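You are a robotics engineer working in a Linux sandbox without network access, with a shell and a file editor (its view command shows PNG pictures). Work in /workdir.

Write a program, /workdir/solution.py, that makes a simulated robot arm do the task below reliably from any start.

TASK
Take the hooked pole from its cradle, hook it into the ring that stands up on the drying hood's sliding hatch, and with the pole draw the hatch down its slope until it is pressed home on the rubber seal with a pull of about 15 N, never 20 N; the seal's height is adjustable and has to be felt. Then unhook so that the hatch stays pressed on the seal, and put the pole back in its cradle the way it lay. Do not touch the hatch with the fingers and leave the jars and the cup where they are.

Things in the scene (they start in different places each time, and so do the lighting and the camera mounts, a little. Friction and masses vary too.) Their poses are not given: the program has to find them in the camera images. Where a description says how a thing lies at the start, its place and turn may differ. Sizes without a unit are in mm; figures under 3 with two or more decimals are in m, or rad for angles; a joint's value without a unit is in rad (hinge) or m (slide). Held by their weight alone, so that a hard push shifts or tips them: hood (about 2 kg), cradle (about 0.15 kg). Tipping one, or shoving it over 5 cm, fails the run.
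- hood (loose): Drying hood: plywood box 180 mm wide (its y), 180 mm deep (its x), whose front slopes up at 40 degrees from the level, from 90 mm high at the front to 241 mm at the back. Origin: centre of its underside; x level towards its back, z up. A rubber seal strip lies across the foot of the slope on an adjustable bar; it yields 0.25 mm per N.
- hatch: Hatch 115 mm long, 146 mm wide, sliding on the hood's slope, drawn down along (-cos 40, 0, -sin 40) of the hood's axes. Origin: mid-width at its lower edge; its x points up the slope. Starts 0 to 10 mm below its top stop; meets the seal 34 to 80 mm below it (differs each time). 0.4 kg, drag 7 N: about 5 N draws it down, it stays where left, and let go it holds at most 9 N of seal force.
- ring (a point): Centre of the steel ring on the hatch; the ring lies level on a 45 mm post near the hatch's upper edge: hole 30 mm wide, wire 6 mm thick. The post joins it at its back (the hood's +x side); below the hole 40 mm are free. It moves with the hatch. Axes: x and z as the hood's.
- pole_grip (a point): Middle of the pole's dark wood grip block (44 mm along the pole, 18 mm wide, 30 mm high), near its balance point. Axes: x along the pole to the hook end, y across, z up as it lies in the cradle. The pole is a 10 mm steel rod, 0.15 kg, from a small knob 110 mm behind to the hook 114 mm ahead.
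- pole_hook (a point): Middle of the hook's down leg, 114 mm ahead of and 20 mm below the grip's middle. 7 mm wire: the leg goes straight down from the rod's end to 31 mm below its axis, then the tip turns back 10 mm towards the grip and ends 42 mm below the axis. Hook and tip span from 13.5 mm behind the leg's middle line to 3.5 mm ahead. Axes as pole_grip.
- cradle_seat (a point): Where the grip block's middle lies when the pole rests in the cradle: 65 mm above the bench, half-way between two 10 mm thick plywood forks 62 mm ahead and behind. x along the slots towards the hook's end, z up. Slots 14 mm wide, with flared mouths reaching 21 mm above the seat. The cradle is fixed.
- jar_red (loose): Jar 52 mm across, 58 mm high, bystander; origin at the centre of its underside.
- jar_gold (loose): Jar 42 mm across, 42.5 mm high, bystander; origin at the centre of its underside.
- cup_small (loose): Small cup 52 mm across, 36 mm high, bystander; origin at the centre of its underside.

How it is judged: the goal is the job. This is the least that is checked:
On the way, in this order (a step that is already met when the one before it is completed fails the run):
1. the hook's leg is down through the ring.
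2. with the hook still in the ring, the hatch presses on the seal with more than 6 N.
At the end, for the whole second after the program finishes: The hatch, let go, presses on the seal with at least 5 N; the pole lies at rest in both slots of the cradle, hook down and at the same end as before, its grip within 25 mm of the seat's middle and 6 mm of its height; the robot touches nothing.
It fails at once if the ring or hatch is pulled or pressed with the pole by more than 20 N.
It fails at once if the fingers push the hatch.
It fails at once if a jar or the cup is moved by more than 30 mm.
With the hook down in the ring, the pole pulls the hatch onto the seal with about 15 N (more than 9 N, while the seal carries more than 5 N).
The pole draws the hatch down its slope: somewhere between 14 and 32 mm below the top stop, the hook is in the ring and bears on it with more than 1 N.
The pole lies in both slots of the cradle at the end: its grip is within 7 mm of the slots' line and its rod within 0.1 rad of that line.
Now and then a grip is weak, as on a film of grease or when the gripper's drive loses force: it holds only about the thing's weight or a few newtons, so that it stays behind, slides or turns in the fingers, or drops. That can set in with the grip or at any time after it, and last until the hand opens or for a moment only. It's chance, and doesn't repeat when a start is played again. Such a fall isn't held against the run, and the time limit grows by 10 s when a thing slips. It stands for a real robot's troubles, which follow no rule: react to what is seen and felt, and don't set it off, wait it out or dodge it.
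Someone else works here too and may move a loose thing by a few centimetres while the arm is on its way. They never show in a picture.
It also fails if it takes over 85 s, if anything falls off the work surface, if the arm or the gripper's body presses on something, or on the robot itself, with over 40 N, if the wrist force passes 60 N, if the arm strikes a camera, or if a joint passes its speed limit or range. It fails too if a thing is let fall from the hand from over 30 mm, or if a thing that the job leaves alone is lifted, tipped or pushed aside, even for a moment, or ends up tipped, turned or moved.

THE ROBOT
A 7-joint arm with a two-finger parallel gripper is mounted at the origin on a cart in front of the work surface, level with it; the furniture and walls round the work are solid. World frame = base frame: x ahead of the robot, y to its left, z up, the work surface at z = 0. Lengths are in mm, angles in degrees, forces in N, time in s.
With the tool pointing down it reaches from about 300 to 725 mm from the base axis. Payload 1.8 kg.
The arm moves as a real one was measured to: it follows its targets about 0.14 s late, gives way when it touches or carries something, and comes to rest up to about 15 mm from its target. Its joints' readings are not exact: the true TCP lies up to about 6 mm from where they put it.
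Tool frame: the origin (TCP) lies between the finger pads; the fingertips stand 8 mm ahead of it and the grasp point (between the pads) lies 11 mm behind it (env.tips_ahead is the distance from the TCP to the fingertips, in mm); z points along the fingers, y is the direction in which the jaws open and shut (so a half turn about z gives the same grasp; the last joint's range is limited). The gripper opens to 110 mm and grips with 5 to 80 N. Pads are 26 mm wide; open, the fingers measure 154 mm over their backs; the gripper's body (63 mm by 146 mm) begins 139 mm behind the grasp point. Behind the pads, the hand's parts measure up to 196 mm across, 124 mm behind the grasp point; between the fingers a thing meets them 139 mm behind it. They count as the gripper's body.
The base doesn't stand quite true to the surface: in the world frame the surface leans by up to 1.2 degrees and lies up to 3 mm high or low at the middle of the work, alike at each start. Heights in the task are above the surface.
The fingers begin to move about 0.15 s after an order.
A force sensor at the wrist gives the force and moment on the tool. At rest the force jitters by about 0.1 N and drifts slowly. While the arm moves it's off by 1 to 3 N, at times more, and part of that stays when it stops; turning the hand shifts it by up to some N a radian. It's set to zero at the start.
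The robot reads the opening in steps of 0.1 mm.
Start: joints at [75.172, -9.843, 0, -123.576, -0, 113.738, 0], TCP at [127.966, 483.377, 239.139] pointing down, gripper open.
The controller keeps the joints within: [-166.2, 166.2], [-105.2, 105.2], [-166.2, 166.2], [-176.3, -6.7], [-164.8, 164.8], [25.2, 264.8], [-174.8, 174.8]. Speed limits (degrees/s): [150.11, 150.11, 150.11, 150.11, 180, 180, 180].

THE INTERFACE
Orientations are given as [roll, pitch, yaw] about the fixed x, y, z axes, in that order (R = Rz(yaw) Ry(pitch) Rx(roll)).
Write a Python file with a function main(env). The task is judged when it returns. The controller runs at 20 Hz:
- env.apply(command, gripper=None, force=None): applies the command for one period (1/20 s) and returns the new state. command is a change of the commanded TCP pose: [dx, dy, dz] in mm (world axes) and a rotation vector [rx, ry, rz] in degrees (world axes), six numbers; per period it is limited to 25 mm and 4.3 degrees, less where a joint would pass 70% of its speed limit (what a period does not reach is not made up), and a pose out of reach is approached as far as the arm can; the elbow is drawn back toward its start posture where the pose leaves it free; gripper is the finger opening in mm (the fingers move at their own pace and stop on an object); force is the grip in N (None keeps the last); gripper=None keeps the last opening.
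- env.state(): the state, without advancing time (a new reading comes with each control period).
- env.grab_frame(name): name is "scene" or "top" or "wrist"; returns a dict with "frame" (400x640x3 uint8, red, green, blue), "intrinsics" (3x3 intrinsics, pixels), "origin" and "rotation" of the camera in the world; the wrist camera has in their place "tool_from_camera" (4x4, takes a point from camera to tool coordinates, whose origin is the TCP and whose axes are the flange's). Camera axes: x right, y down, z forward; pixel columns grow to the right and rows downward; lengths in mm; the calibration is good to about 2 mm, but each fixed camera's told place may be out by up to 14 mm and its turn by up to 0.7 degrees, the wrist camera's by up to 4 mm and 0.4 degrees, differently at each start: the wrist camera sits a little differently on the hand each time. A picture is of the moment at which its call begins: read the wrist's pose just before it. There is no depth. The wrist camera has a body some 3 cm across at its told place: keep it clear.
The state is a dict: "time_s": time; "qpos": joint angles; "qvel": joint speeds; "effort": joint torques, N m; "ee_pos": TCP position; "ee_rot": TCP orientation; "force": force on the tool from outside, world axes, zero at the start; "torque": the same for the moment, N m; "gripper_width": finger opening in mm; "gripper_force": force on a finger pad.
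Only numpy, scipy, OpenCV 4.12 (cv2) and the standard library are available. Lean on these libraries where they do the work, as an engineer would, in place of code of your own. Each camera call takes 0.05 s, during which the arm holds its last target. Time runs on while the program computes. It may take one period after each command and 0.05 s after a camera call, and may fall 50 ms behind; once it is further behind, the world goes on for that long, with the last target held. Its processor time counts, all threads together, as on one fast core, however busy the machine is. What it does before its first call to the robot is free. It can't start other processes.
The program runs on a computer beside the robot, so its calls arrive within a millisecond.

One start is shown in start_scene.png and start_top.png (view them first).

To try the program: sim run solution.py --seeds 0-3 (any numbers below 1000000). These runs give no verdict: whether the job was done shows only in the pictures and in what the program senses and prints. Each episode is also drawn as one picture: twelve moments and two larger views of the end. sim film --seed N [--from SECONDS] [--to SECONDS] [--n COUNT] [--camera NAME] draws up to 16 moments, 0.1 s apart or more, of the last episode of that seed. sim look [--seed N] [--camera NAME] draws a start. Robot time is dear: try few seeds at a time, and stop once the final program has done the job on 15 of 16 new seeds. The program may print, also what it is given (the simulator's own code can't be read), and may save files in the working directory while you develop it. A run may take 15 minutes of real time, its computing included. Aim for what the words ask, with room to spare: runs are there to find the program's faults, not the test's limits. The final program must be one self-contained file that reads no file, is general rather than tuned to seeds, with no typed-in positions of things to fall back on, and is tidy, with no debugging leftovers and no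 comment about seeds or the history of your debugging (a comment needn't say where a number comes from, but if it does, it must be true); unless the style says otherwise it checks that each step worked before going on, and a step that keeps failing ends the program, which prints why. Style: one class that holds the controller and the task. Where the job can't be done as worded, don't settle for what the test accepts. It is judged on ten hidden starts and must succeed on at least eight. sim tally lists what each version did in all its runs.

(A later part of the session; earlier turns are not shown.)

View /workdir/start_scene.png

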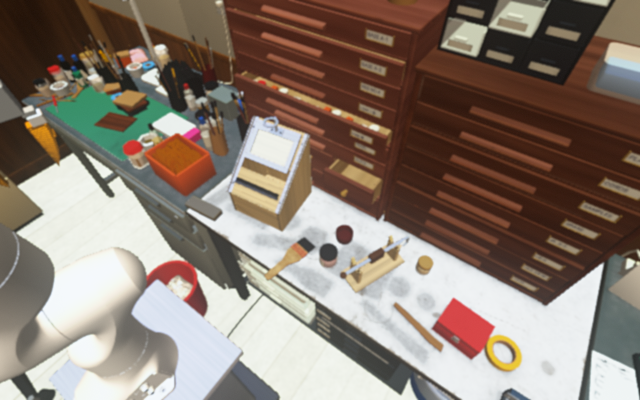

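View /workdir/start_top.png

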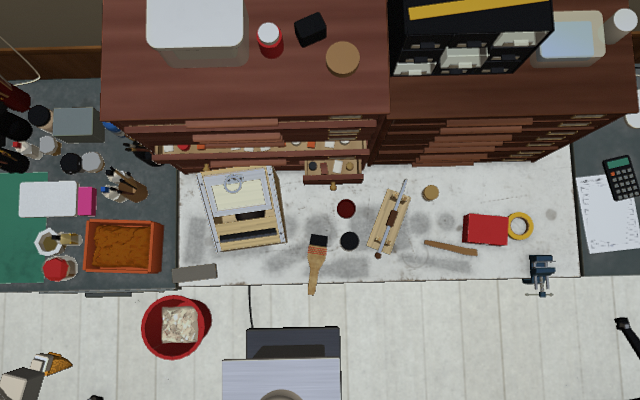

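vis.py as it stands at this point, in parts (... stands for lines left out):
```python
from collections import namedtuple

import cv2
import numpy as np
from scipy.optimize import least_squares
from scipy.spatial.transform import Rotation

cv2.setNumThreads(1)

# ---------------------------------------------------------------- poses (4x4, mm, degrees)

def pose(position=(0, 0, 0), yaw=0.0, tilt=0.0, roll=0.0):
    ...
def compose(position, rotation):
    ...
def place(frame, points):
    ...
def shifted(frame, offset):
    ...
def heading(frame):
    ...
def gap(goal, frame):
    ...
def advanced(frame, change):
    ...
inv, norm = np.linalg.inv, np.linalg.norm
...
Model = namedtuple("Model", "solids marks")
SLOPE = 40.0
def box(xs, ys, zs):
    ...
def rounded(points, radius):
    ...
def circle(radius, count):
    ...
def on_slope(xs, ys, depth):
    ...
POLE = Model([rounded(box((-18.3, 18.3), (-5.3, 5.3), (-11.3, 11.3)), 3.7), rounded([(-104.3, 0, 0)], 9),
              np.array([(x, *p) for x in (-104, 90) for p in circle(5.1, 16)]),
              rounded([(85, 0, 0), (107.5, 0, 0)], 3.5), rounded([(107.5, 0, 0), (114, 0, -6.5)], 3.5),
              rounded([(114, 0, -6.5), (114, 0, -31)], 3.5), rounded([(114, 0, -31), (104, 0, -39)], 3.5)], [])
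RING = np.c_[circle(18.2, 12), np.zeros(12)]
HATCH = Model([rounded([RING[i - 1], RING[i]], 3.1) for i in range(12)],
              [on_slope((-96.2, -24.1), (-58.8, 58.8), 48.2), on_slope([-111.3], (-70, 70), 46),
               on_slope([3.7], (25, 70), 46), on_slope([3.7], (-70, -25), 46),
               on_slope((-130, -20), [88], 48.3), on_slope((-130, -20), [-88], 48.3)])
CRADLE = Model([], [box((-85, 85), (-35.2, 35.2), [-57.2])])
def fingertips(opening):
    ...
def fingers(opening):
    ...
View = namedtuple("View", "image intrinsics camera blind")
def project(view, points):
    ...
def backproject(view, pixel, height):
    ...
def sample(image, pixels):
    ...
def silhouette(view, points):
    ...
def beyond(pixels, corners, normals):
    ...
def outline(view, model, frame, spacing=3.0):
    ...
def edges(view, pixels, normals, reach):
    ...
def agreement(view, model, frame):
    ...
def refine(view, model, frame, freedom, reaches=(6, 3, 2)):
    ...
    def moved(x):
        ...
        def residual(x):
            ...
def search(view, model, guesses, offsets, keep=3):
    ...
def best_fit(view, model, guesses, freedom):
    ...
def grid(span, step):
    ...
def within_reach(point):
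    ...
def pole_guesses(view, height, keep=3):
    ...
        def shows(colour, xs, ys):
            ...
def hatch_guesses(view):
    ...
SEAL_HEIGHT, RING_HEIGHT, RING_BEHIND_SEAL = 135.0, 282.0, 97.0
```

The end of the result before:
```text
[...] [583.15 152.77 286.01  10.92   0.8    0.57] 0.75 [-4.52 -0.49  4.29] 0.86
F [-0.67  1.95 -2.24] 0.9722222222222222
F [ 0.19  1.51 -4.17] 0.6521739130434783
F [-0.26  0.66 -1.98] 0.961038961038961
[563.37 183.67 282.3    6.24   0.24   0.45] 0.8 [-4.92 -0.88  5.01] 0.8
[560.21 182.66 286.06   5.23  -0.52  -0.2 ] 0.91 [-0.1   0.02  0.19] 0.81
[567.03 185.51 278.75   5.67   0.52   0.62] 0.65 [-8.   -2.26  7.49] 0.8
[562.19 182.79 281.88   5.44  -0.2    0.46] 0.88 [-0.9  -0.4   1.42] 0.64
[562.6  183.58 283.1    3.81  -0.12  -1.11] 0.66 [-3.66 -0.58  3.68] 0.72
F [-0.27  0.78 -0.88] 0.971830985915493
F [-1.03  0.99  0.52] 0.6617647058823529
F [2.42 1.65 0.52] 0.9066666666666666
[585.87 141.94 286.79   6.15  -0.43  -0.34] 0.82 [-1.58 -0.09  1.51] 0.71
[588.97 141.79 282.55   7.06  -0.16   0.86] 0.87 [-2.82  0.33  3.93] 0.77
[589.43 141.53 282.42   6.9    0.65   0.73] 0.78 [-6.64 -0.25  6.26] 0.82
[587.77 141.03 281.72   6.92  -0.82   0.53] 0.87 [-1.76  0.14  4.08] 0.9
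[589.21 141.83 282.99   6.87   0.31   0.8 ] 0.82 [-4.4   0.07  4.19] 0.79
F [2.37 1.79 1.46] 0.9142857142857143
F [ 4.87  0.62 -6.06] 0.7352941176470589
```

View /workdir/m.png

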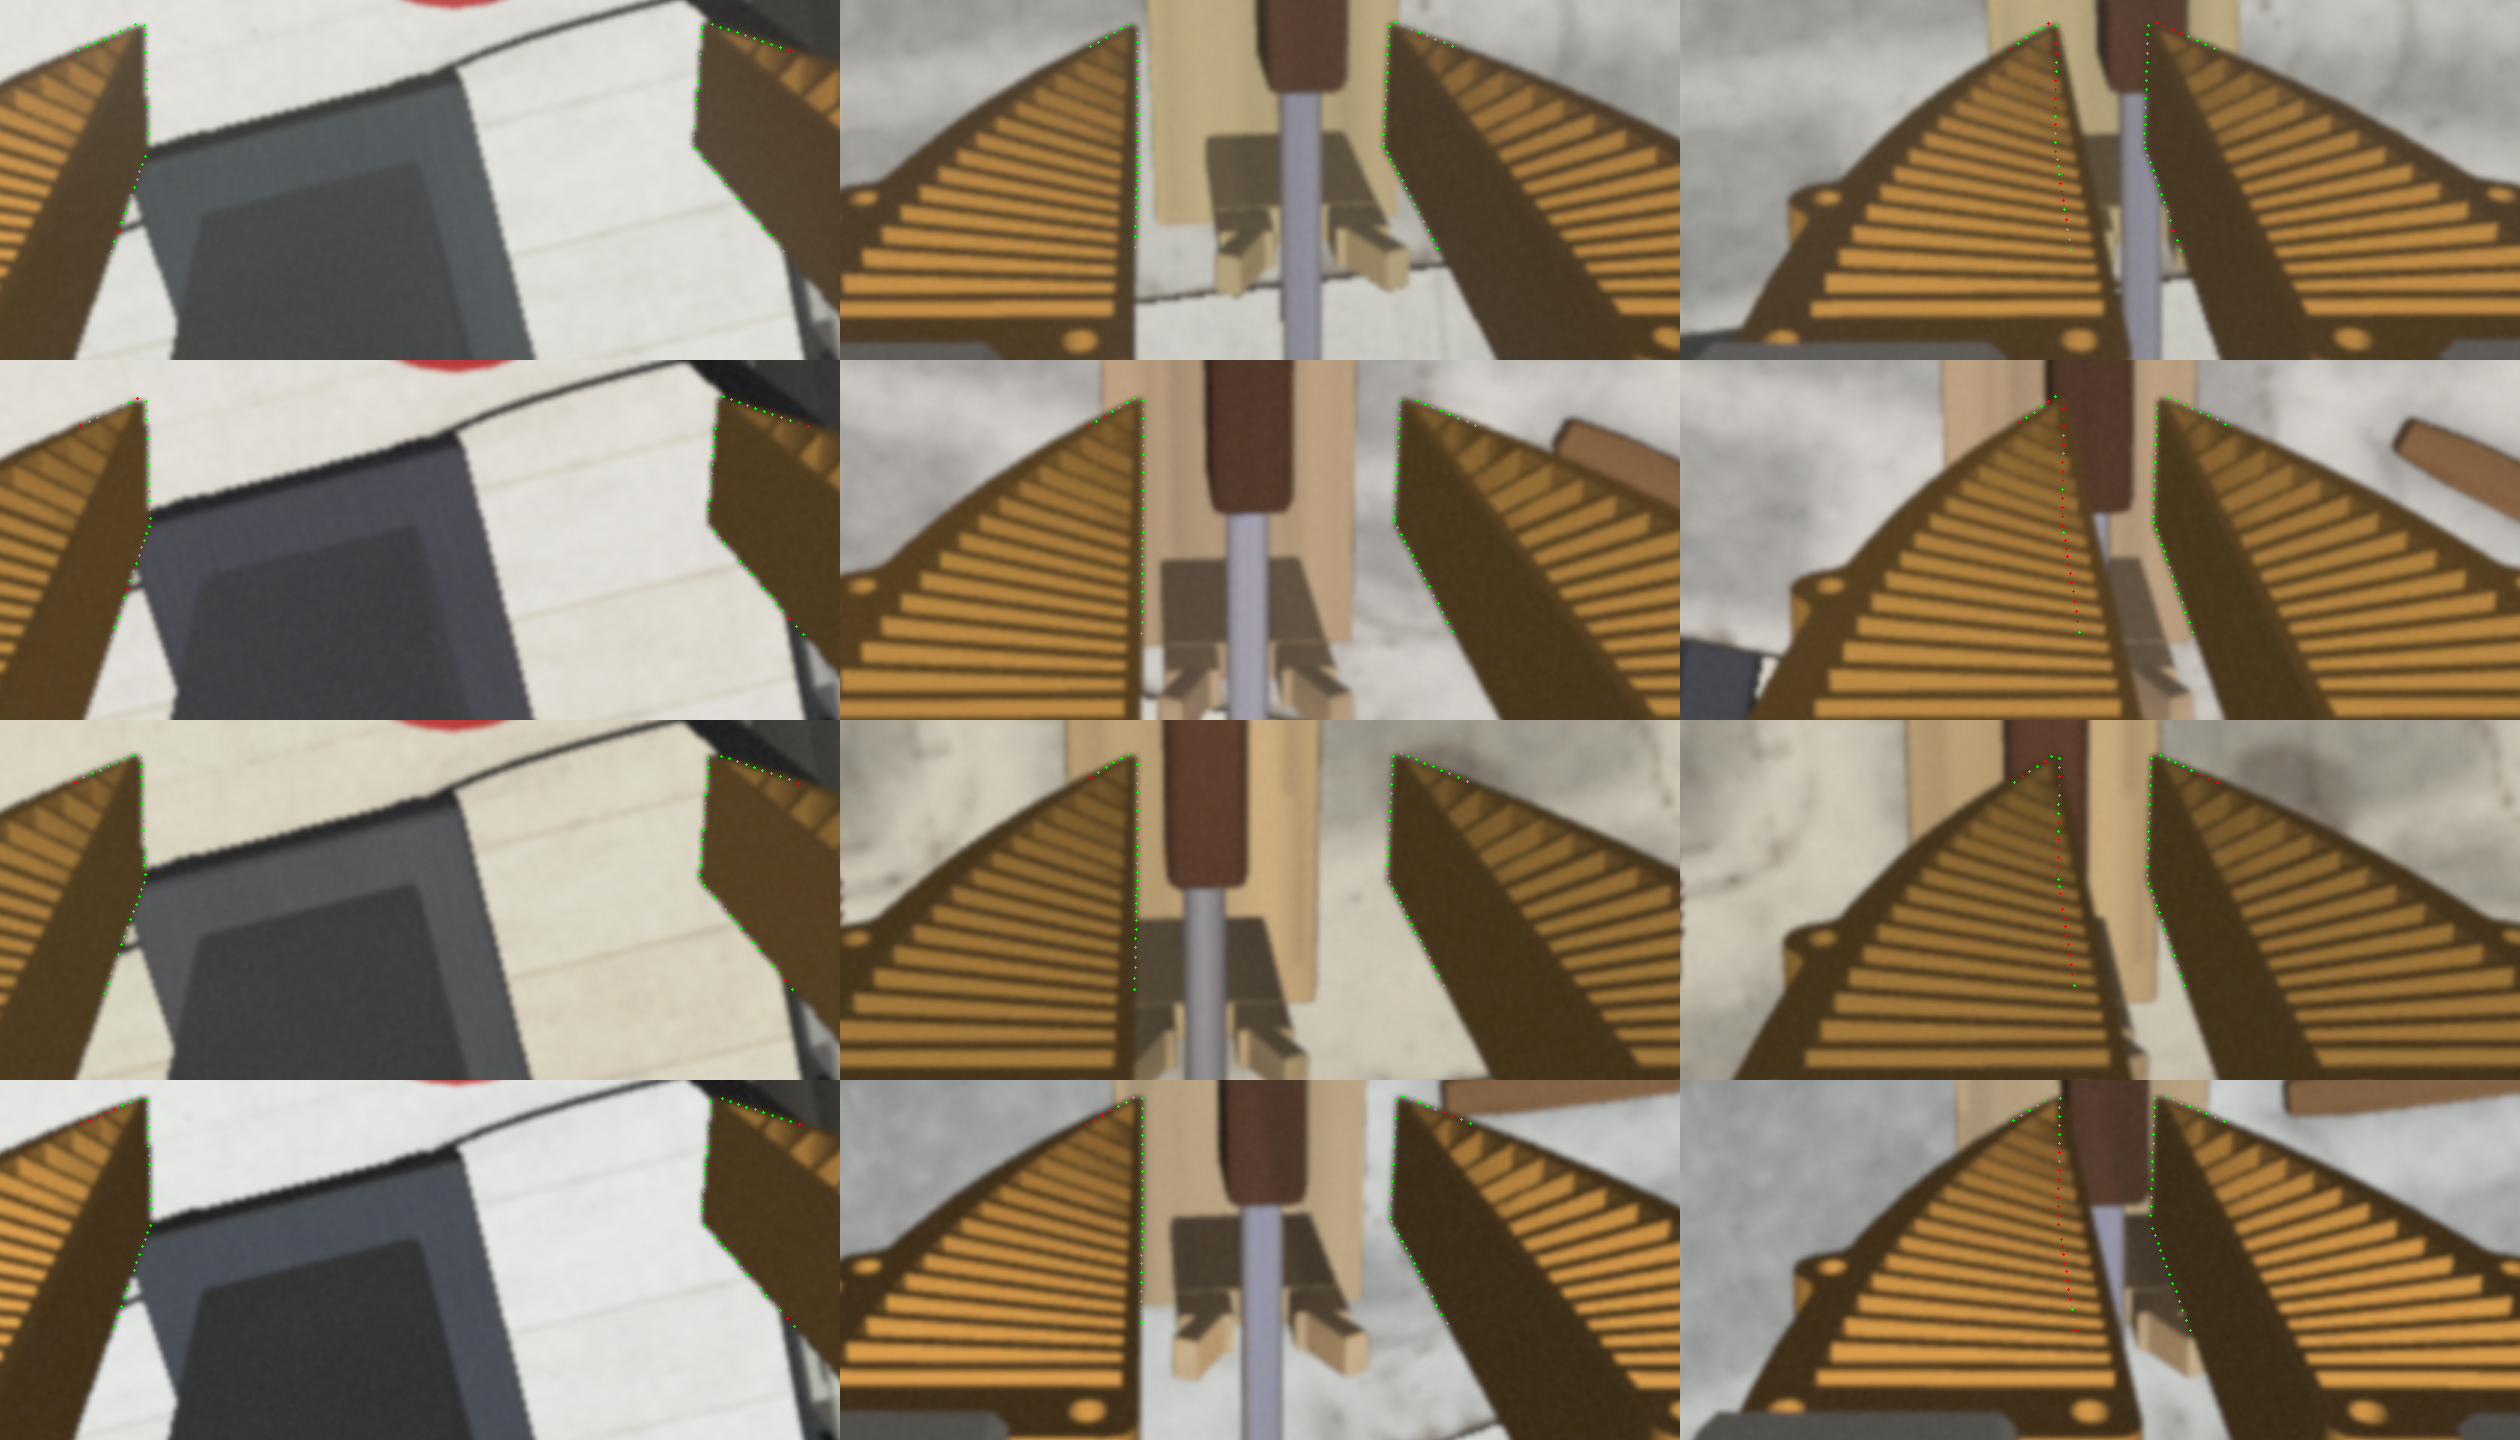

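```bash
cd /workdir; cat > task.py <<'E'


# ---------------------------------------------------------------- controller and task

PERIOD = 0.05
OPEN, GRIP_FORCE = 50.0, 70.0
PULL, SEATING = 15.0, 2.5  # N: the whole pull, and its part that keeps the rod down on the ring's wire
HOOK = np.array([114.0, 0, -20])
GRASP = pose((0, 0, -11), roll=180)  # the pole in the tool frame, held as intended


class HatchCloser:
    """Moves the arm, watches the pole in the hand, and does the job step by step."""

    def __init__(self, env):
        self.env = env
        self.state = env.state()
        self.target = self.command = self.expected = self.tool()
        self.trim = np.zeros(6)  # added to the target to make up for the arm's sag and friction
        self.zero = np.zeros(3)
        self.mount_error = np.eye(4)
        self.held = None  # the pole in the tool frame
        self.pole = self.seat = self.ring = None
        self.pressed = False

    # ---- arm

    def say(self, text):
        print(f"{self.state['time_s']:5.1f} s  {text}")

    def tool(self):
        return compose(self.state["ee_pos"], Rotation.from_euler("xyz", self.state["ee_rot"], degrees=True))

    def force(self):
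        return self.state["force"] - self.zero

    def step(self, target=None, trimmed=np.eye(3), **gripper):
        """One period towards `target`; `trimmed` projects on the directions held by position."""
        lag = gap(self.target, self.expected)
        self.expected = advanced(self.expected, 0.33 * lag)
        if target is not None:
            self.target = target
        error = gap(self.expected, self.tool())
        error[:3] = trimmed @ error[:3]
        gain = 0.14 / (1 + (norm(lag[:3]) / 10) ** 2 + (norm(lag[3:]) / 2) ** 2)
        self.trim = np.clip(self.trim + gain * error, -np.repeat((25, 5), 3), np.repeat((25, 5), 3))
        change = gap(advanced(self.target, self.trim), self.command)
        change /= max(1.0, norm(change[:3]) / 24, norm(change[3:]) / 4)
        self.command = advanced(self.command, change)
        self.state = self.env.apply(change, **gripper)

    def rest(self, seconds, **gripper):
        """Keep the command as it is; returns the mean force of the last readings."""
        readings = []
        for _ in range(round(seconds / PERIOD)):
            self.expected = advanced(self.expected, 0.33 * gap(self.target, self.expected))
            self.state = self.env.apply(np.zeros(6), **gripper)
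            readings.append(self.force())
        return np.mean(readings[-4:], axis=0)

    def tare(self):
        self.zero = self.zero + self.rest(0.3)

    def settle(self, tolerance=0.8, limit=np.inf):
        """Wait until the arm has reached the target; False if the force passes `limit` first."""
        good = 0
        for _ in range(30):
            if norm(self.force()) > limit:
                self.give_way()
                return False
            self.step()
            error = gap(self.target, self.tool())
            good = good + 1 if norm(error[:3]) < tolerance and norm(error[3:]) < tolerance / 2 else 0
            if good == 2:
                break
        return True

    def give_way(self):
        """Drop what is left of a motion that has met something."""
        self.target = self.expected = self.tool()
        self.step()

    def move(self, *path, speed=250.0, limit=15.0, tolerance=None):
        """Pass smoothly through the tool poses of `path`; False if the force passes `limit` on the way."""
        start = self.target
        knots = np.array([np.zeros(6)] + [gap(frame, start) for frame in path])
        legs = np.diff(knots, axis=0)
        times = np.r_[0, np.cumsum(np.maximum(norm(legs[:, :3], axis=1) / speed, norm(legs[:, 3:], axis=1) / 50) + 1e-3)]
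        curve = PchipInterpolator(times / times[-1], knots)
        count = int((times[-1] + min(0.5, 0.2 + times[-1] / 2)) / PERIOD)
        pace = np.minimum(1, np.minimum(np.arange(1, count + 1), np.arange(count, 0, -1)) / 10)
        for share in np.cumsum(pace) / pace.sum():
            self.step(advanced(start, curve(share)))
            if norm(self.force()) > limit:
                self.give_way()
                return False
        return tolerance is None or self.settle(tolerance, limit)

    def travel(self, *path, **options):
        """A move through what should be free space."""
        if not self.move(*path, **options):
            raise RuntimeError("the arm met something on its way")

    def touch(self, direction, distance, force=2.5, speed=12.0):
        """Creep along `direction` until it is resisted with `force`; False if it is not within `distance`."""
        start, across = self.tool()[:3, 3], np.eye(3) - np.outer(direction, direction)
        recent = [0.0]
        for _ in range(int((distance + 15) / speed / PERIOD)):
            self.step(shifted(self.target, direction * speed * PERIOD), across)
            recent.append(-self.force() @ direction)
            if min(recent[-2:]) > force or norm(self.force()) > 3 * force:
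                return True
            if (self.tool()[:3, 3] - start) @ direction > distance:
                break
        return False

    def rebase(self):
        """Take the present pose for the target, leaving the command as it is."""
        self.target = self.expected = self.tool()
        self.trim = gap(self.command, self.target)

    # ---- looking

    def look(self, name):
        self.state = self.env.state()
        shot = self.env.grab_frame(name)
        image = cv2.GaussianBlur(shot["frame"].astype(np.float32), (0, 0), 0.6)
        if name != "wrist":
            camera = compose(shot["origin"], Rotation.from_euler("xyz", shot["rotation"], degrees=True))
            return View(image, shot["intrinsics"], camera, [])
        blind = [place(self.tool(), solid) for solid in fingers(self.state["gripper_width"])]
        return View(image, shot["intrinsics"], self.tool() @ inv(self.mount_error) @ shot["tool_from_camera"], blind)

    def past_pole(self, view):
        return view._replace(blind=view.blind + [place(self.tool() @ self.held, solid) for solid in POLE.solids])

    def calibrate(self):
        """Correct the wrist camera's told place by where it sees the fingertips."""
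        view = self.look("wrist")._replace(blind=[])
        tips = fingertips(self.state["gripper_width"])
        seen = refine(view, tips, self.tool(), (4, 4, 4, 0.01, 0.01, 0.01), (10, 5, 2))
        if agreement(view, tips, seen) > 0.7:
            self.mount_error = inv(self.tool()) @ seen

    def survey_pole(self):
        view = self.look("top")
        pole, quality = best_fit(view, POLE, pole_guesses(view, SEAT_HEIGHT), (10, 10, 1, 1, 0.3, 4))
        self.say(f"DBG top pole {dbg(pole)} {quality:.2f}")
        return pole if quality > 0.6 else None

    def survey_ring(self):
        view = self.look("top")
        guesses = search(view, HATCH, hatch_guesses(view), grid(33, 3))
        ring, quality = best_fit(view, HATCH, guesses, (10, 10, 3, 0.5, 0.5, 4))
        self.say(f"DBG top ring {dbg(ring)} {quality:.2f}")
        return ring if quality > 0.55 else None

    def sight_ring(self, wide):
        """Update the ring's pose from the wrist camera; False if it is not seen."""
        view = self.past_pole(self.look("wrist"))
        guess = pose(self.ring[:3, 3], heading(self.ring))
        if wide:
            guess = search(view, HATCH, [guess @ pose(yaw=yaw) for yaw in range(-12, 13, 4)], grid(54, 3), 1)[0]
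        sight = guess[:3, 3] - view.camera[:3, 3]
        guesses = [shifted(guess, sight * share) for share in (-0.025, 0, 0.025)]
        ring, quality = best_fit(view, HATCH, guesses, (10, 10, 10, 0.5, 0.5, 4))
        self.say(f"DBG ring {dbg(ring)} {quality:.2f}")
        if quality > 0.55:
            self.ring = pose(ring[:3, 3], heading(ring))
        return quality > 0.55

    def slipped(self):
        """Whether the pole has moved in the hand; then `held` is its new pose, or None if it is gone."""
        if self.state["gripper_width"] < 5:
            self.held = None
            return True
        view = self.look("wrist")
        pole = self.tool() @ self.held
        freedom = (6, 0.3, 3, 0.2, 3, 0.2)
        seen = refine(view, POLE, pole, freedom, (6, 2))
        ends = [(22, 0, 15), (114, 0, 0)]
        drift = norm(project(view, place(seen, ends)) - project(view, place(pole, ends)), axis=1)
        quality = agreement(view, POLE, seen)
        self.say(f"DBG held {dbg(inv(pole) @ seen)} {drift.round(1)} {quality:.2f} w {self.state['gripper_width']:.1f} g {self.state['gripper_force']:.0f}")
        return drift.max() > 4 or quality < 0.5

    # ---- steps of the job

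    def holding(self, pole):
        """The tool pose that brings the held pole to `pole`."""
        return pole @ inv(self.held)

    def hook_at(self, offset):
        """The tool pose with the pole along the slope and its hook `offset` from the ring, in the hood's axes."""
        return self.holding(self.ring @ pose(offset, tilt=SLOPE) @ pose(-HOOK))

    def hover(self):
        return self.pole @ pose((-15, 0, 85)) @ inv(GRASP)

    def sight_pole(self):
        view = self.look("wrist")
        pole, quality = best_fit(view, POLE, pole_guesses(view, self.pole[2, 3], 2), (10, 10, 10, 5, 1, 4))
        self.say(f"DBG pole {dbg(pole)} {quality:.2f}")
        if quality < 0.6:
            raise RuntimeError("the wrist camera does not see the pole")
        self.pole = pole
        if self.seat is None:
            blind = view._replace(blind=view.blind + [place(pole, solid) for solid in POLE.solids])
            guesses = [pose(place(pole, (along, 0, 0)), heading(pole)) for along in (-8, 0, 8)]
            seat, quality = best_fit(blind, CRADLE, guesses, (6, 3, 1, 0.5, 0.5, 2))
            self.seat = pose([*seat[:2, 3], pole[2, 3]], heading(seat))
            self.say(f"DBG seat {dbg(seat)} {quality:.2f} rel {dbg(inv(seat) @ pole)}")

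    def pick(self):
        level = pose(self.pole[:3, 3], heading(self.pole))
        self.tare()
        self.travel(level @ pose((0, 0, 45)) @ inv(GRASP), speed=120, tolerance=1.5)
        view = self.look("wrist")
        self.pole = refine(view, POLE, self.pole, (5, 5, 5, 3, 1, 2))
        self.say(f"DBG pole2 {dbg(self.pole)} {agreement(view, POLE, self.pole):.2f}")
        level = pose(self.pole[:3, 3], heading(self.pole))
        self.travel(level @ inv(GRASP), speed=70, limit=8, tolerance=0.8)
        self.rest(0.4, gripper=0, force=15)
        self.rest(0.3, force=GRIP_FORCE)
        held = inv(self.tool()) @ self.pole
        self.say(f"DBG grasp {dbg(inv(GRASP) @ held)} F {self.force().round(1)}")
        guess = self.tool() @ pose((held[0, 3], 0, held[2, 3]), roll=180)
        self.held = inv(self.tool()) @ refine(self.look("wrist"), POLE, guess, (2, 1, 0.5, 0.5, 0.3, 0.5))
        self.say(f"DBG grasp2 {dbg(inv(GRASP) @ self.held)}")
        self.rebase()
        self.travel(self.holding(level @ pose((-3, 0, 20))), self.holding(level @ pose((-15, 0, 45))), speed=80)
        self.rest(0.2)
        return not self.slipped()

    def route(self):
        """Tool poses from above the cradle to the stand-off before the ring."""
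        return [self.holding(self.seat @ pose((-25, 0, 90))), self.hook_at((-45, -170, 45)), self.hook_at((-35, 0, 55))]

    def hook_in(self):
        self.travel(*self.route(), tolerance=3)
        if self.slipped():
            return False
        if not self.sight_ring(True):
            raise RuntimeError("the ring is not seen")
        self.travel(self.hook_at((-7, 0, 38)), speed=100, tolerance=1.5)
        self.sight_ring(False)
        self.tare()
        leg = self.ring[:3, :3] @ pose(tilt=SLOPE)[:3, :3] @ (0, 0, -1)
        ok = self.move(self.hook_at((-7, 0, 25)), self.hook_at((-7, 0, 8)), speed=35, limit=5, tolerance=1.2)
        self.say(f"DBG in {ok} {self.rest(0.1).round(1)} {self.hook_in_ring()}")
        self.tare()
        ok = self.touch(leg, 22, force=2)
        self.say(f"DBG seated {ok} {self.force().round(1)} {self.hook_in_ring()}")
        return True

    def hook_in_ring(self):
        return place(inv(self.ring @ pose(tilt=SLOPE)) @ self.tool() @ self.held, HOOK).round(1)

    def draw(self):
        up, side, normal = (self.ring @ pose(tilt=SLOPE))[:3, :3].T
        force, steady = self.force(), 0
        for count in range(300):
            force = 0.5 * (force + self.force())
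            speed = np.clip(2.0 * (PULL - norm(force)), -15, 16)
            velocity = -speed * up + np.clip(1.5 * (force @ normal - SEATING), -6, 6) * normal + 1.0 * (force @ side) * side
            self.step(shifted(self.target, velocity * PERIOD), np.zeros((3, 3)))
            if count % 3 == 0:
                self.say(f"DBG F {np.round([self.force() @ up, self.force() @ side, self.force() @ normal], 1)} {self.hook_in_ring()} T {self.state['torque'].round(2)}")
            steady = steady + 1 if abs(norm(force) - PULL) < 1 else 0
            if steady == 10:
                break
            if count % 8 == 7 and self.slipped():
                return False
        self.say(f"DBG pressed {self.rest(0.3).round(1)}")
        travel = self.hook_in_ring()[0] + 7.3
        self.ring = shifted(self.ring, travel * up)
        self.sight_ring(False)
        self.say(f"DBG {self.hook_in_ring()}")
        return True

    def unhook(self):
        up, side, normal = (self.ring @ pose(tilt=SLOPE))[:3, :3].T
        for count in range(60):
            force = self.force()
            if force @ up < 2:
                break
            self.step(shifted(self.target, (20 * up + 1.5 * (force @ normal) * normal) * PERIOD), np.zeros((3, 3)))
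        self.say(f"DBG released {self.rest(0.2).round(1)} {self.hook_in_ring()}")
        self.rebase()
        self.sight_ring(False)
        ok = self.move(self.hook_at((-7, 0, 8)), speed=30, limit=6, tolerance=2)
        ok2 = self.move(self.hook_at((-7, 0, 45)), speed=50, limit=6, tolerance=3)
        self.say(f"DBG out {ok} {ok2} {self.force().round(1)} {self.hook_in_ring()}")
        self.sight_ring(False)

    def put_back(self):
        self.travel(*self.route()[::-1], self.holding(self.seat @ pose((-10, 0, 50))), tolerance=2)
        self.slipped()
        view = self.past_pole(self.look("wrist"))
        seat = refine(view, CRADLE, self.seat, (6, 6, 0.5, 0.3, 0.3, 3))
        self.say(f"DBG seat {dbg(seat)} {agreement(view, CRADLE, seat):.2f}")
        self.tare()
        self.move(self.holding(self.seat @ pose((0, 0, 30))), self.holding(self.seat @ pose((0, 0, 6))), speed=60, limit=6, tolerance=1)
        ok = self.touch(np.array([0, 0, -1.0]), 12, force=2)
        self.say(f"DBG down {ok} {self.force().round(1)} {dbg(inv(self.seat) @ self.tool() @ self.held)}")
        self.rest(0.5, gripper=OPEN)
        self.rebase()
        self.pole, self.held = self.seat, None
        self.travel(shifted(self.target, (0, 0, 40)), self.hover(), speed=120, tolerance=3)

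    def run(self):
        self.calibrate()
        self.pole, self.ring = self.survey_pole(), self.survey_ring()
        self.rest(PERIOD, gripper=OPEN)
        start, hover = self.target, self.hover()
        bearings = np.linspace(*(np.arctan2(f[1, 3], f[0, 3]) for f in (start, hover)), 6)[1:-1]
        yaws = np.linspace(heading(start), heading(hover), 6)[1:-1]
        self.travel(*[pose((420 * np.cos(b), 420 * np.sin(b), 300), y, roll=180) for b, y in zip(bearings, yaws)], hover, speed=400, tolerance=3)
        self.sight_pole()
        self.pick()
        self.hook_in() and self.draw()
        self.unhook()
        self.put_back()
        self.sight_pole()
        self.say(f"DBG end {dbg(inv(self.seat) @ self.pole)}")


def dbg(T):
    return None if T is None else " ".join("%.1f" % a for a in np.r_[T[:3, 3], Rotation.from_matrix(T[:3, :3]).as_euler("ZYX", degrees=True)])


def main(env):
    try:
        HatchCloser(env).run()
    except RuntimeError as reason:
        print("Stopped:", reason)
E
sed -i 's/^from scipy.optimize/from scipy.interpolate import PchipInterpolator\nfrom scipy.optimize/; s/^SEAL_HEIGHT, RING_HEIGHT, RING_BEHIND_SEAL = .*/SEAT_HEIGHT, SEAL_HEIGHT, RING_HEIGHT, RING_BEHIND_SEAL = 65.0, 135.0, 284.0, 97.0/' vis.py
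cat > rec.py <<'E'


_main = main
def main(env):
    import pickle
    class P:
        tips_ahead = env.tips_ahead
        log = []; fr = []
        def state(s): return env.state()
        def apply(s, c, **k):
            st = env.apply(c, **k); s.log.append((st, np.array(c), k)); return st
        def grab_frame(s, n):
            st = env.state(); f = env.grab_frame(n); s.fr.append((n, st, f)); return f
    p = P()
    try: _main(p)
    finally:
        name = 'd/r_%d.pkl' % (int(p.fr[0][2]['frame'].sum()) // 1000 % 100000)
        print('DBG saved', name); pickle.dump((p.log, p.fr), open(name, 'wb'))
E
cat vis.py task.py rec.py > dev.py; sim run dev.py --seeds 1
```

```text
seed 1: ran (55.62 s, 0.42 s of it while the program computed)
  peaks (forces smoothed over 0.04 s; joint_speed as a share of its limit): {'wrist_N': 12.18, 'joint_speed': 0.59}
  printed:
      0.1 s  DBG top pole 446.6 -287.2 65.0 -14.5 -0.0 0.1 0.93
      0.1 s  DBG top ring 576.8 63.9 284.4 4.3 -0.3 0.0 0.82
      4.0 s  DBG pole 458.3 -303.2 63.1 -14.3 -0.1 0.8 0.91
      4.0 s  DBG seat 460.4 -304.1 62.3 -14.7 0.2 0.2 0.78 rel -2.3 0.2 0.8 0.4 -0.2 0.6
      6.8 s  DBG pole2 458.5 -303.2 63.1 -14.3 0.0 0.8 0.92
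      9.3 s  DBG grasp -1.2 -0.2 -0.5 0.1 0.4 0.8 F [-0.4  0.3  1.1]
      9.3 s  DBG grasp2 -1.2 -0.0 -0.6 0.1 0.0 0.3
     10.7 s  DBG held -0.1 -0.0 -0.3 0.0 -0.2 0.0 [0.2 0.3] 0.98 w 15.7 g 70
     14.3 s  DBG held -0.2 -0.1 -0.5 0.0 -0.5 0.0 [0.4 0.2] 0.92 w 15.7 g 70
     14.4 s  DBG ring 585.7 51.6 287.6 4.9 -0.3 1.2 0.82
     16.9 s  DBG ring 586.4 51.7 286.9 3.7 -0.5 -0.3 0.81
     19.5 s  DBG in True [ 0.1 -0.8 -0.3] [ 0.3 -0.9 10.4]
     21.4 s  DBG seated True [-1.6 -0.2  1.6] [ 1.   0.1 -2.3]
     21.4 s  DBG F [0.2 0.2 2.4] [ 1.6  0.1 -2.3] T [-0.02  1.65  0.01]
     21.6 s  DBG F [-0.3  0.2  3. ] [ 2.   0.1 -2.4] T [-0.06  1.65 -0.03]
     21.7 s  DBG F [ 0.  -0.1  3.1] [ 2.   0.1 -2.4] T [-0.06  1.62 -0.05]
     21.8 s  DBG held 0.1 -0.1 -0.2 -0.0 -0.1 0.0 [0.3 0.4] 0.89 w 15.7 g 70
     21.9 s  DBG F [-0.   0.2  2.7] [ 2.   0.1 -2.4] T [-0.07  1.58 -0.07]
     22.1 s  DBG F [0.1 0.1 2.7] [ 2.   0.1 -2.4] T [-0.09  1.55 -0.08]
     22.2 s  DBG F [ 0.7 -0.1  2.7] [ 1.8  0.1 -2.4] T [-0.07  1.4  -0.07]
     22.2 s  DBG held 0.2 -0.0 0.0 -0.1 0.2 0.0 [0.5 0.3] 0.90 w 15.7 g 70
     22.4 s  DBG F [ 0.8 -0.   3.7] [ 1.2  0.6 -2.7] T [-0.05  1.28 -0.03]
     22.6 s  DBG F [1.4 0.7 4.1] [ 0.3  1.3 -3. ] T [0.01 1.22 0.08]
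     22.7 s  DBG held -0.0 -0.1 -0.5 0.0 -0.8 0.1 [0.3 0.5] 0.90 w 15.7 g 70
     22.8 s  DBG F [1.4 0.7 4.3] [-2.1  2.7 -4. ] T [0.06 1.1  0.12]
     22.9 s  DBG F [2.1 0.7 4.1] [-2.5  2.9 -4.1] T [0.07 0.92 0.12]
     23.1 s  DBG F [2.2 1.  4.2] [-2.9  2.9 -4.1] T [0.08 0.76 0.13]
     23.1 s  DBG held 0.6 -0.0 1.0 -0.1 0.7 0.0 [1.1 1.3] 0.96 w 15.7 g 70
     23.3 s  DBG F [2.8 0.8 4.7] [-3.5  2.9 -4. ] T [0.07 0.57 0.08]
     23.4 s  DBG F [3.2 0.6 4.6] [-3.9  3.  -4. ] T [0.05 0.45 0.04]
     23.6 s  DBG F [2.9 0.7 5.1] [-5.3  3.2 -4.4] T [0.06 0.36 0.06]
     23.6 s  DBG held -0.1 -0.0 -0.4 0.0 -1.8 0.0 [1.3 1.2] 0.94 w 15.7 g 70
     23.8 s  DBG F [4.2 0.3 3.8] [-6.4  3.4 -3.9] T [0.07 0.18 0.05]
     23.9 s  DBG F [4.9 0.2 2.5] [-6.9  3.3 -3.4] T [ 0.08 -0.02  0.04]
     24.0 s  DBG held -0.1 -0.0 -0.4 0.0 -1.8 0.0 [1.2 1.2] 0.92 w 15.7 g 70
     24.1 s  DBG F [4.8 0.5 3.4] [-8.5  3.2 -3.4] T [ 0.1  -0.05  0.07]
     24.3 s  DBG F [5.3 0.2 3.1] [-10.1   3.2  -3.4] T [ 0.1  -0.06  0.07]
     24.4 s  DBG F [4.8 0.2 2.9] [-12.3   3.2  -3.5] T [ 0.09 -0.07  0.07]
     24.5 s  DBG held -0.1 -0.1 -0.5 0.0 -1.8 0.0 [1.2 1.1] 0.92 w 15.7 g 70
     24.6 s  DBG F [4.6 0.5 2.5] [-15.4   3.2  -3.5] T [ 0.08 -0.06  0.06]
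     24.8 s  DBG F [4.9 0.7 2.3] [-17.6   3.2  -3.5] T [ 0.07 -0.07  0.03]
     24.9 s  DBG F [5.1 0.3 2.5] [-20.1   3.2  -3.5] T [ 0.06 -0.07  0.  ]
     24.9 s  DBG held -0.1 -0.1 -0.3 0.0 -1.8 0.0 [1.3 1.2] 0.89 w 15.7 g 70
     25.1 s  DBG F [5.5 0.5 2.6] [-23.    3.2  -3.6] T [ 0.03 -0.04 -0.03]
     25.3 s  DBG F [5.4 0.1 2.6] [-25.3   3.2  -3.6] T [ 0.02 -0.05 -0.04]
     25.4 s  DBG held -0.1 -0.1 -0.3 0.0 -1.8 0.0 [1.3 1.2] 0.90 w 15.7 g 70
     25.5 s  DBG F [ 4.8 -0.5  2.5] [-28.6   3.3  -3.6] T [-0.05 -0.03 -0.15]
     25.6 s  DBG F [ 5.  -1.2  2.5] [-30.9   3.4  -3.5] T [-0.12 -0.04 -0.28]
     25.8 s  DBG F [ 4.7 -1.1  2.4] [-33.5   4.   -3.4] T [-0.19 -0.05 -0.37]
     25.8 s  DBG held -0.1 -0.1 -0.4 -0.0 -1.7 0.0 [1.2 1.4] 0.93 w 15.7 g 70
     26.0 s  DBG F [ 4.9 -1.5  2.4] [-36.9   5.8  -3.2] T [-0.26 -0.04 -0.49]
     26.1 s  DBG F [ 4.4 -2.1  2.2] [-39.3   7.   -2.9] T [-0.31 -0.01 -0.59]
     26.3 s  DBG F [ 5.  -1.8  1.7] [-41.9   7.   -2.9] T [-0.25  0.02 -0.5 ]
     26.3 s  DBG held -0.1 -0.2 -0.6 -0.1 -1.7 -0.0 [1.1 1.5] 0.90 w 15.7 g 70
     26.5 s  DBG F [ 4.8 -1.1  1.7] [-44.2   6.8  -2.9] T [-0.2   0.04 -0.42]
     26.6 s  DBG F [ 4.9 -1.1  2.3] [-46.    6.8  -3. ] T [-0.16 -0.   -0.36]
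     26.7 s  DBG held -0.1 -0.1 -0.2 -0.0 -1.6 -0.0 [1.3 1.4] 0.91 w 15.7 g 70
     26.8 s  DBG F [ 4.8 -0.8  2.8] [-48.5   6.7  -3.1] T [-0.14 -0.01 -0.32]
     27.0 s  DBG F [ 5.  -0.6  2.5] [-50.5   6.7  -3.1] T [-0.13 -0.03 -0.33]
     27.1 s  DBG F [ 5.2 -1.3  2.5] [-52.9   6.6  -3.2] T [-0.13 -0.04 -0.32]
     27.2 s  DBG held -0.0 -0.1 -0.2 -0.1 -1.5 -0.0 [1.1 1.4] 0.93 w 15.7 g 70
     27.3 s  DBG F [ 5.1 -0.9  2.1] [-55.9   6.5  -3.2] T [-0.13 -0.02 -0.31]
     27.5 s  DBG F [ 6.5 -0.9  1.5] [-57.3   6.1  -2.6] T [-0.11 -0.49 -0.33]
     27.6 s  DBG F [ 7.8 -1.   0.5] [-58.3   5.2  -1.5] T [-0.1  -0.82 -0.33]
     27.6 s  DBG held -0.2 0.0 0.9 -0.1 -1.4 0.0 [2.  1.4] 0.93 w 15.7 g 70
     27.8 s  DBG F [ 8.7 -0.5  0.7] [-59.3   4.8  -0.5] T [-0.04 -0.99 -0.24]
     28.0 s  DBG F [ 8.9 -0.5  0.6] [-60.1   4.9  -0.1] T [ 0.   -1.16 -0.2 ]
     28.1 s  DBG held -0.3 0.0 1.2 -0.0 -1.4 -0.0 [2.4 1.3] 0.92 w 15.7 g 70
     28.2 s  DBG F [ 9.2 -0.3  0.9] [-60.9   5.    0.4] T [ 0.02 -1.26 -0.17]
     28.3 s  DBG F [ 9.9 -0.7  0.8] [-61.5   5.    0.6] T [ 0.05 -1.45 -0.14]
     28.5 s  DBG F [10.2 -0.5  1.5] [-62.    4.9   0.8] T [ 0.07 -1.6  -0.12]
     28.5 s  DBG held -0.2 0.0 0.8 -0.0 -1.6 0.0 [2.2 1.3] 0.93 w 15.7 g 70
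     28.7 s  DBG F [10.1 -0.   1.5] [-62.6   4.8   1.1] T [ 0.1  -1.68 -0.09]
     28.8 s  DBG F [10.4 -0.1  1.7] [-63.    4.8   1.3] T [ 0.11 -1.81 -0.09]
     29.0 s  DBG F [10.7 -0.1  1.9] [-63.3   4.8   1.4] T [ 0.1  -1.91 -0.08]
     29.0 s  DBG held -0.2 0.0 0.5 -0.0 -1.6 0.0 [1.8 1.3] 0.94 w 15.7 g 70
     29.2 s  DBG F [10.9  0.2  2.2] [-63.7   4.7   1.6] T [ 0.1  -1.98 -0.08]
     29.3 s  DBG F [11.  -0.4  2.3] [-64.    4.7   1.7] T [ 0.09 -2.09 -0.11]
     29.4 s  DBG held -0.1 -0.0 0.4 -0.0 -1.6 0.0 [1.7 1.4] 0.93 w 15.7 g 70
     29.5 s  DBG F [11.4 -0.1  2.2] [-64.4   4.7   2. ] T [ 0.11 -2.11 -0.08]
     29.7 s  DBG F [11.5 -0.2  2.3] [-64.8   4.7   2.2] T [ 0.09 -2.21 -0.13]
     29.8 s  DBG F [11.5 -0.3  2.8] [-65.2   4.7   2.3] T [ 0.1  -2.29 -0.14]
     29.9 s  DBG held -0.2 -0.0 0.2 -0.0 -1.8 0.0 [1.7 1.3] 0.93 w 15.7 g 70
     30.0 s  DBG F [11.6 -0.3  2.8] [-65.6   4.7   2.6] T [ 0.09 -2.33 -0.15]
     30.2 s  DBG F [11.5 -0.4  3.2] [-66.    4.8   2.8] T [ 0.05 -2.45 -0.21]
     30.3 s  DBG F [12.  -0.7  3.4] [-66.4   4.8   2.9] T [ 0.04 -2.54 -0.25]
     30.3 s  DBG held -0.1 -0.0 0.1 -0.0 -1.8 -0.0 [1.6 1.4] 0.93 w 15.7 g 70
     30.5 s  DBG F [12.2 -0.5  3.1] [-66.9   4.8   3.3] T [ 0.02 -2.53 -0.26]
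     30.7 s  DBG F [12.6 -0.6  3.4] [-67.3   4.9   3.4] T [-0.02 -2.68 -0.34]
     30.8 s  DBG held -0.1 -0.1 -0.0 -0.1 -1.8 -0.0 [1.6 1.5] 0.91 w 15.7 g 70
     30.9 s  DBG F [12.8 -1.2  3.5] [-67.7   4.9   3.8] T [-0.06 -2.64 -0.41]
     31.0 s  DBG F [11.8 -1.3  3.7] [-68.2   5.1   3.7] T [-0.02 -2.6  -0.36]
     31.2 s  DBG F [11.6 -0.6  2.3] [-68.2   4.8   4.1] T [-0.01 -2.18 -0.29]
     31.2 s  DBG held -0.1 -0.0 -0.1 -0.1 -2.0 -0.0 [1.6 1.8] 0.93 w 15.7 g 70
     31.4 s  DBG F [11.1 -1.1  3.3] [-68.3   4.8   4.1] T [-0.   -2.19 -0.29]
     31.5 s  DBG F [11.1 -0.6  3.5] [-68.4   4.8   3.9] T [ 0.04 -2.28 -0.22]
     31.7 s  DBG F [11.2 -0.4  4. ] [-68.4   4.7   3.8] T [ 0.1  -2.41 -0.15]
     31.7 s  DBG held -0.1 -0.1 0.0 -0.1 -1.9 -0.0 [1.6 1.8] 0.90 w 15.7 g 70
     31.9 s  DBG F [11.3 -0.4  4.4] [-68.4   4.6   3.7] T [ 0.11 -2.49 -0.14]
     32.0 s  DBG F [11.6 -0.2  4.3] [-68.4   4.6   3.7] T [ 0.12 -2.58 -0.12]
     32.1 s  DBG held -0.1 -0.0 0.1 -0.1 -1.9 -0.0 [1.6 1.8] 0.90 w 15.7 g 70
     32.2 s  DBG F [12.  -0.3  4.3] [-68.5   4.6   3.7] T [ 0.12 -2.63 -0.11]
     32.4 s  DBG F [12.1 -0.1  3.9] [-68.5   4.6   3.7] T [ 0.13 -2.69 -0.11]
     32.5 s  DBG F [12.2 -0.1  4. ] [-68.5   4.6   3.7] T [ 0.14 -2.74 -0.1 ]
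     32.6 s  DBG held -0.1 -0.1 0.0 -0.1 -1.9 -0.0 [1.6 1.7] 0.90 w 15.7 g 70
     32.7 s  DBG F [12.3 -0.4  3.9] [-68.5   4.6   3.8] T [ 0.14 -2.76 -0.11]
     32.9 s  DBG F [12.6 -0.1  3.9] [-68.5   4.6   3.8] T [ 0.14 -2.78 -0.11]
     33.0 s  DBG F [12.6 -0.3  3.7] [-68.6   4.6   3.8] T [ 0.15 -2.79 -0.13]
     33.0 s  DBG held -0.1 -0.1 -0.2 -0.1 -1.9 -0.0 [1.5 1.7] 0.90 w 15.7 g 70
     33.2 s  DBG F [12.5 -0.3  3.6] [-68.6   4.6   3.8] T [ 0.13 -2.79 -0.13]
     33.4 s  DBG F [12.6 -0.4  3.6] [-68.6   4.6   3.8] T [ 0.13 -2.78 -0.14]
     33.5 s  DBG held -0.1 -0.1 -0.1 -0.1 -1.9 -0.0 [1.5 1.7] 0.90 w 15.7 g 70
     33.6 s  DBG F [12.6 -0.3  3.6] [-68.6   4.6   3.9] T [ 0.13 -2.78 -0.15]
     33.7 s  DBG F [12.5 -0.4  3.5] [-68.6   4.6   3.9] T [ 0.11 -2.78 -0.17]
     33.9 s  DBG F [12.3 -0.6  3.7] [-68.6   4.6   3.8] T [ 0.11 -2.79 -0.17]
     33.9 s  DBG held -0.0 -0.0 -0.0 -0.1 -1.9 -0.0 [1.5 1.7] 0.88 w 15.7 g 70
     34.1 s  DBG F [12.4 -0.5  3.6] [-68.6   4.6   3.8] T [ 0.11 -2.78 -0.17]
     34.2 s  DBG F [12.5 -0.6  3.8] [-68.6   4.6   3.8] T [ 0.11 -2.79 -0.16]
     34.4 s  DBG F [12.6 -0.6  3.9] [-68.6   4.6   3.8] T [ 0.12 -2.8  -0.15]
     34.4 s  DBG held -0.1 -0.1 -0.1 -0.1 -2.0 -0.0 [1.6 1.7] 0.91 w 15.7 g 70
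     34.6 s  DBG F [12.8 -0.5  3.9] [-68.6   4.6   3.8] T [ 0.13 -2.81 -0.15]
     34.7 s  DBG F [12.7 -0.4  3.7] [-68.6   4.6   3.8] T [ 0.12 -2.83 -0.14]
     34.8 s  DBG held -0.1 -0.0 0.0 -0.1 -1.9 -0.0 [1.6 1.7] 0.91 w 15.7 g 70
     34.9 s  DBG F [12.7 -0.6  3.9] [-68.6   4.6   3.8] T [ 0.14 -2.84 -0.13]
     35.1 s  DBG F [12.8 -0.4  3.7] [-68.6   4.6   3.8] T [ 0.14 -2.85 -0.12]
     35.2 s  DBG F [12.9 -0.3  3.8] [-68.6   4.6   3.8] T [ 0.15 -2.86 -0.11]
     35.3 s  DBG held -0.1 -0.1 -0.1 -0.1 -1.9 -0.0 [1.5 1.7] 0.91 w 15.7 g 70
     35.4 s  DBG F [12.9 -0.3  4. ] [-68.7   4.6   3.8] T [ 0.15 -2.88 -0.11]
     35.6 s  DBG F [12.9 -0.4  3.9] [-68.7   4.6   3.8] T [ 0.15 -2.88 -0.11]
     35.7 s  DBG F [12.9 -0.3  3.8] [-68.7   4.6   3.8] T [ 0.15 -2.89 -0.11]
     35.7 s  DBG held -0.1 -0.1 -0.1 -0.1 -1.9 0.0 [1.5 1.7] 0.91 w 15.7 g 70
     35.9 s  DBG F [13.  -0.3  3.9] [-68.7   4.6   3.8] T [ 0.15 -2.89 -0.11]
     36.1 s  DBG F [13.  -0.4  3.9] [-68.7   4.6   3.8] T [ 0.16 -2.91 -0.1 ]
     36.2 s  DBG held -0.1 -0.1 -0.1 -0.1 -1.9 -0.0 [1.5 1.7] 0.91 w 15.7 g 70
     36.3 s  DBG F [12.9 -0.3  3.9] [-68.7   4.6   3.8] T [ 0.15 -2.9  -0.11]
     36.4 s  DBG F [12.9 -0.4  3.8] [-68.7   4.6   3.8] T [ 0.16 -2.91 -0.1 ]
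     36.6 s  DBG F [13.  -0.3  3.8] [-68.7   4.6   3.8] T [ 0.16 -2.9  -0.1 ]
     36.6 s  DBG held 0.0 -0.0 0.1 -0.1 -1.8 -0.0 [1.4 1.8] 0.91 w 15.7 g 70
     36.8 s  DBG F [13.  -0.3  3.9] [-68.7   4.6   3.8] T [ 0.16 -2.91 -0.1 ]
     36.9 s  DBG F [13.  -0.2  3.9] [-68.7   4.5   3.8] T [ 0.16 -2.91 -0.1 ]
     37.1 s  DBG F [12.9 -0.3  3.9] [-68.7   4.5   3.8] T [ 0.16 -2.92 -0.1 ]
     37.1 s  DBG held -0.1 -0.1 -0.1 -0.1 -1.9 -0.0 [1.5 1.7] 0.90 w 15.7 g 70
     37.3 s  DBG F [12.9 -0.3  4. ] [-68.7   4.5   3.8] T [ 0.16 -2.9  -0.09]
     37.4 s  DBG F [12.9 -0.3  3.9] [-68.7   4.5   3.8] T [ 0.17 -2.91 -0.09]
     37.5 s  DBG held -0.1 -0.0 -0.1 -0.1 -1.9 -0.0 [1.5 1.7] 0.91 w 15.7 g 70
     37.6 s  DBG F [13.  -0.3  3.9] [-68.7   4.5   3.8] T [ 0.16 -2.9  -0.09]
     37.8 s  DBG F [13.3 -0.3  3.9] [-68.7   4.5   3.8] T [ 0.16 -2.91 -0.09]
     37.9 s  DBG F [13.  -0.2  3.8] [-68.7   4.5   3.8] T [ 0.16 -2.91 -0.08]
     38.0 s  DBG held -0.1 -0.1 0.0 -0.0 -2.0 0.0 [1.7 1.7] 0.91 w 15.7 g 70
     38.1 s  DBG F [13.  -0.2  3.6] [-68.7   4.5   3.8] T [ 0.16 -2.91 -0.09]
     38.5 s  DBG pressed [ 7.5  0.2 11.3]
     38.5 s  DBG ring 537.0 48.9 251.4 4.2 -0.1 -0.1 0.85
     38.5 s  DBG [-8.   4.2 -0.9]
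     40.9 s  DBG released [0.5 0.3 2.3] [-6.5  3.3 -2.2]
     40.9 s  DBG ring 537.2 48.7 252.1 4.2 -0.2 -0.1 0.85
     44.4 s  DBG out True True [-0.2  0.6  0.3] [24.   3.  41.1]
     44.4 s  DBG ring 537.0 48.5 252.3 4.2 -0.2 -0.2 0.80
     47.6 s  DBG held 0.1 -0.1 -0.1 -0.0 -1.3 0.0 [0.8 1.3] 0.96 w 15.7 g 70
     47.7 s  DBG seat 460.9 -304.0 62.7 -14.0 0.1 0.0 0.79
     52.1 s  DBG down True [-1.   0.   2.3] -2.4 0.5 0.5 -0.0 0.3 0.0
     54.2 s  DBG pole 458.2 -303.5 63.0 -14.8 0.0 0.5 0.91
     54.2 s  DBG end -2.3 0.0 -0.1 -0.1 0.0 0.5
    DBG saved d/r_99898.pkl
seed 1 drawn, picture: /workdir/pics/film_7_1.png
1 run
```

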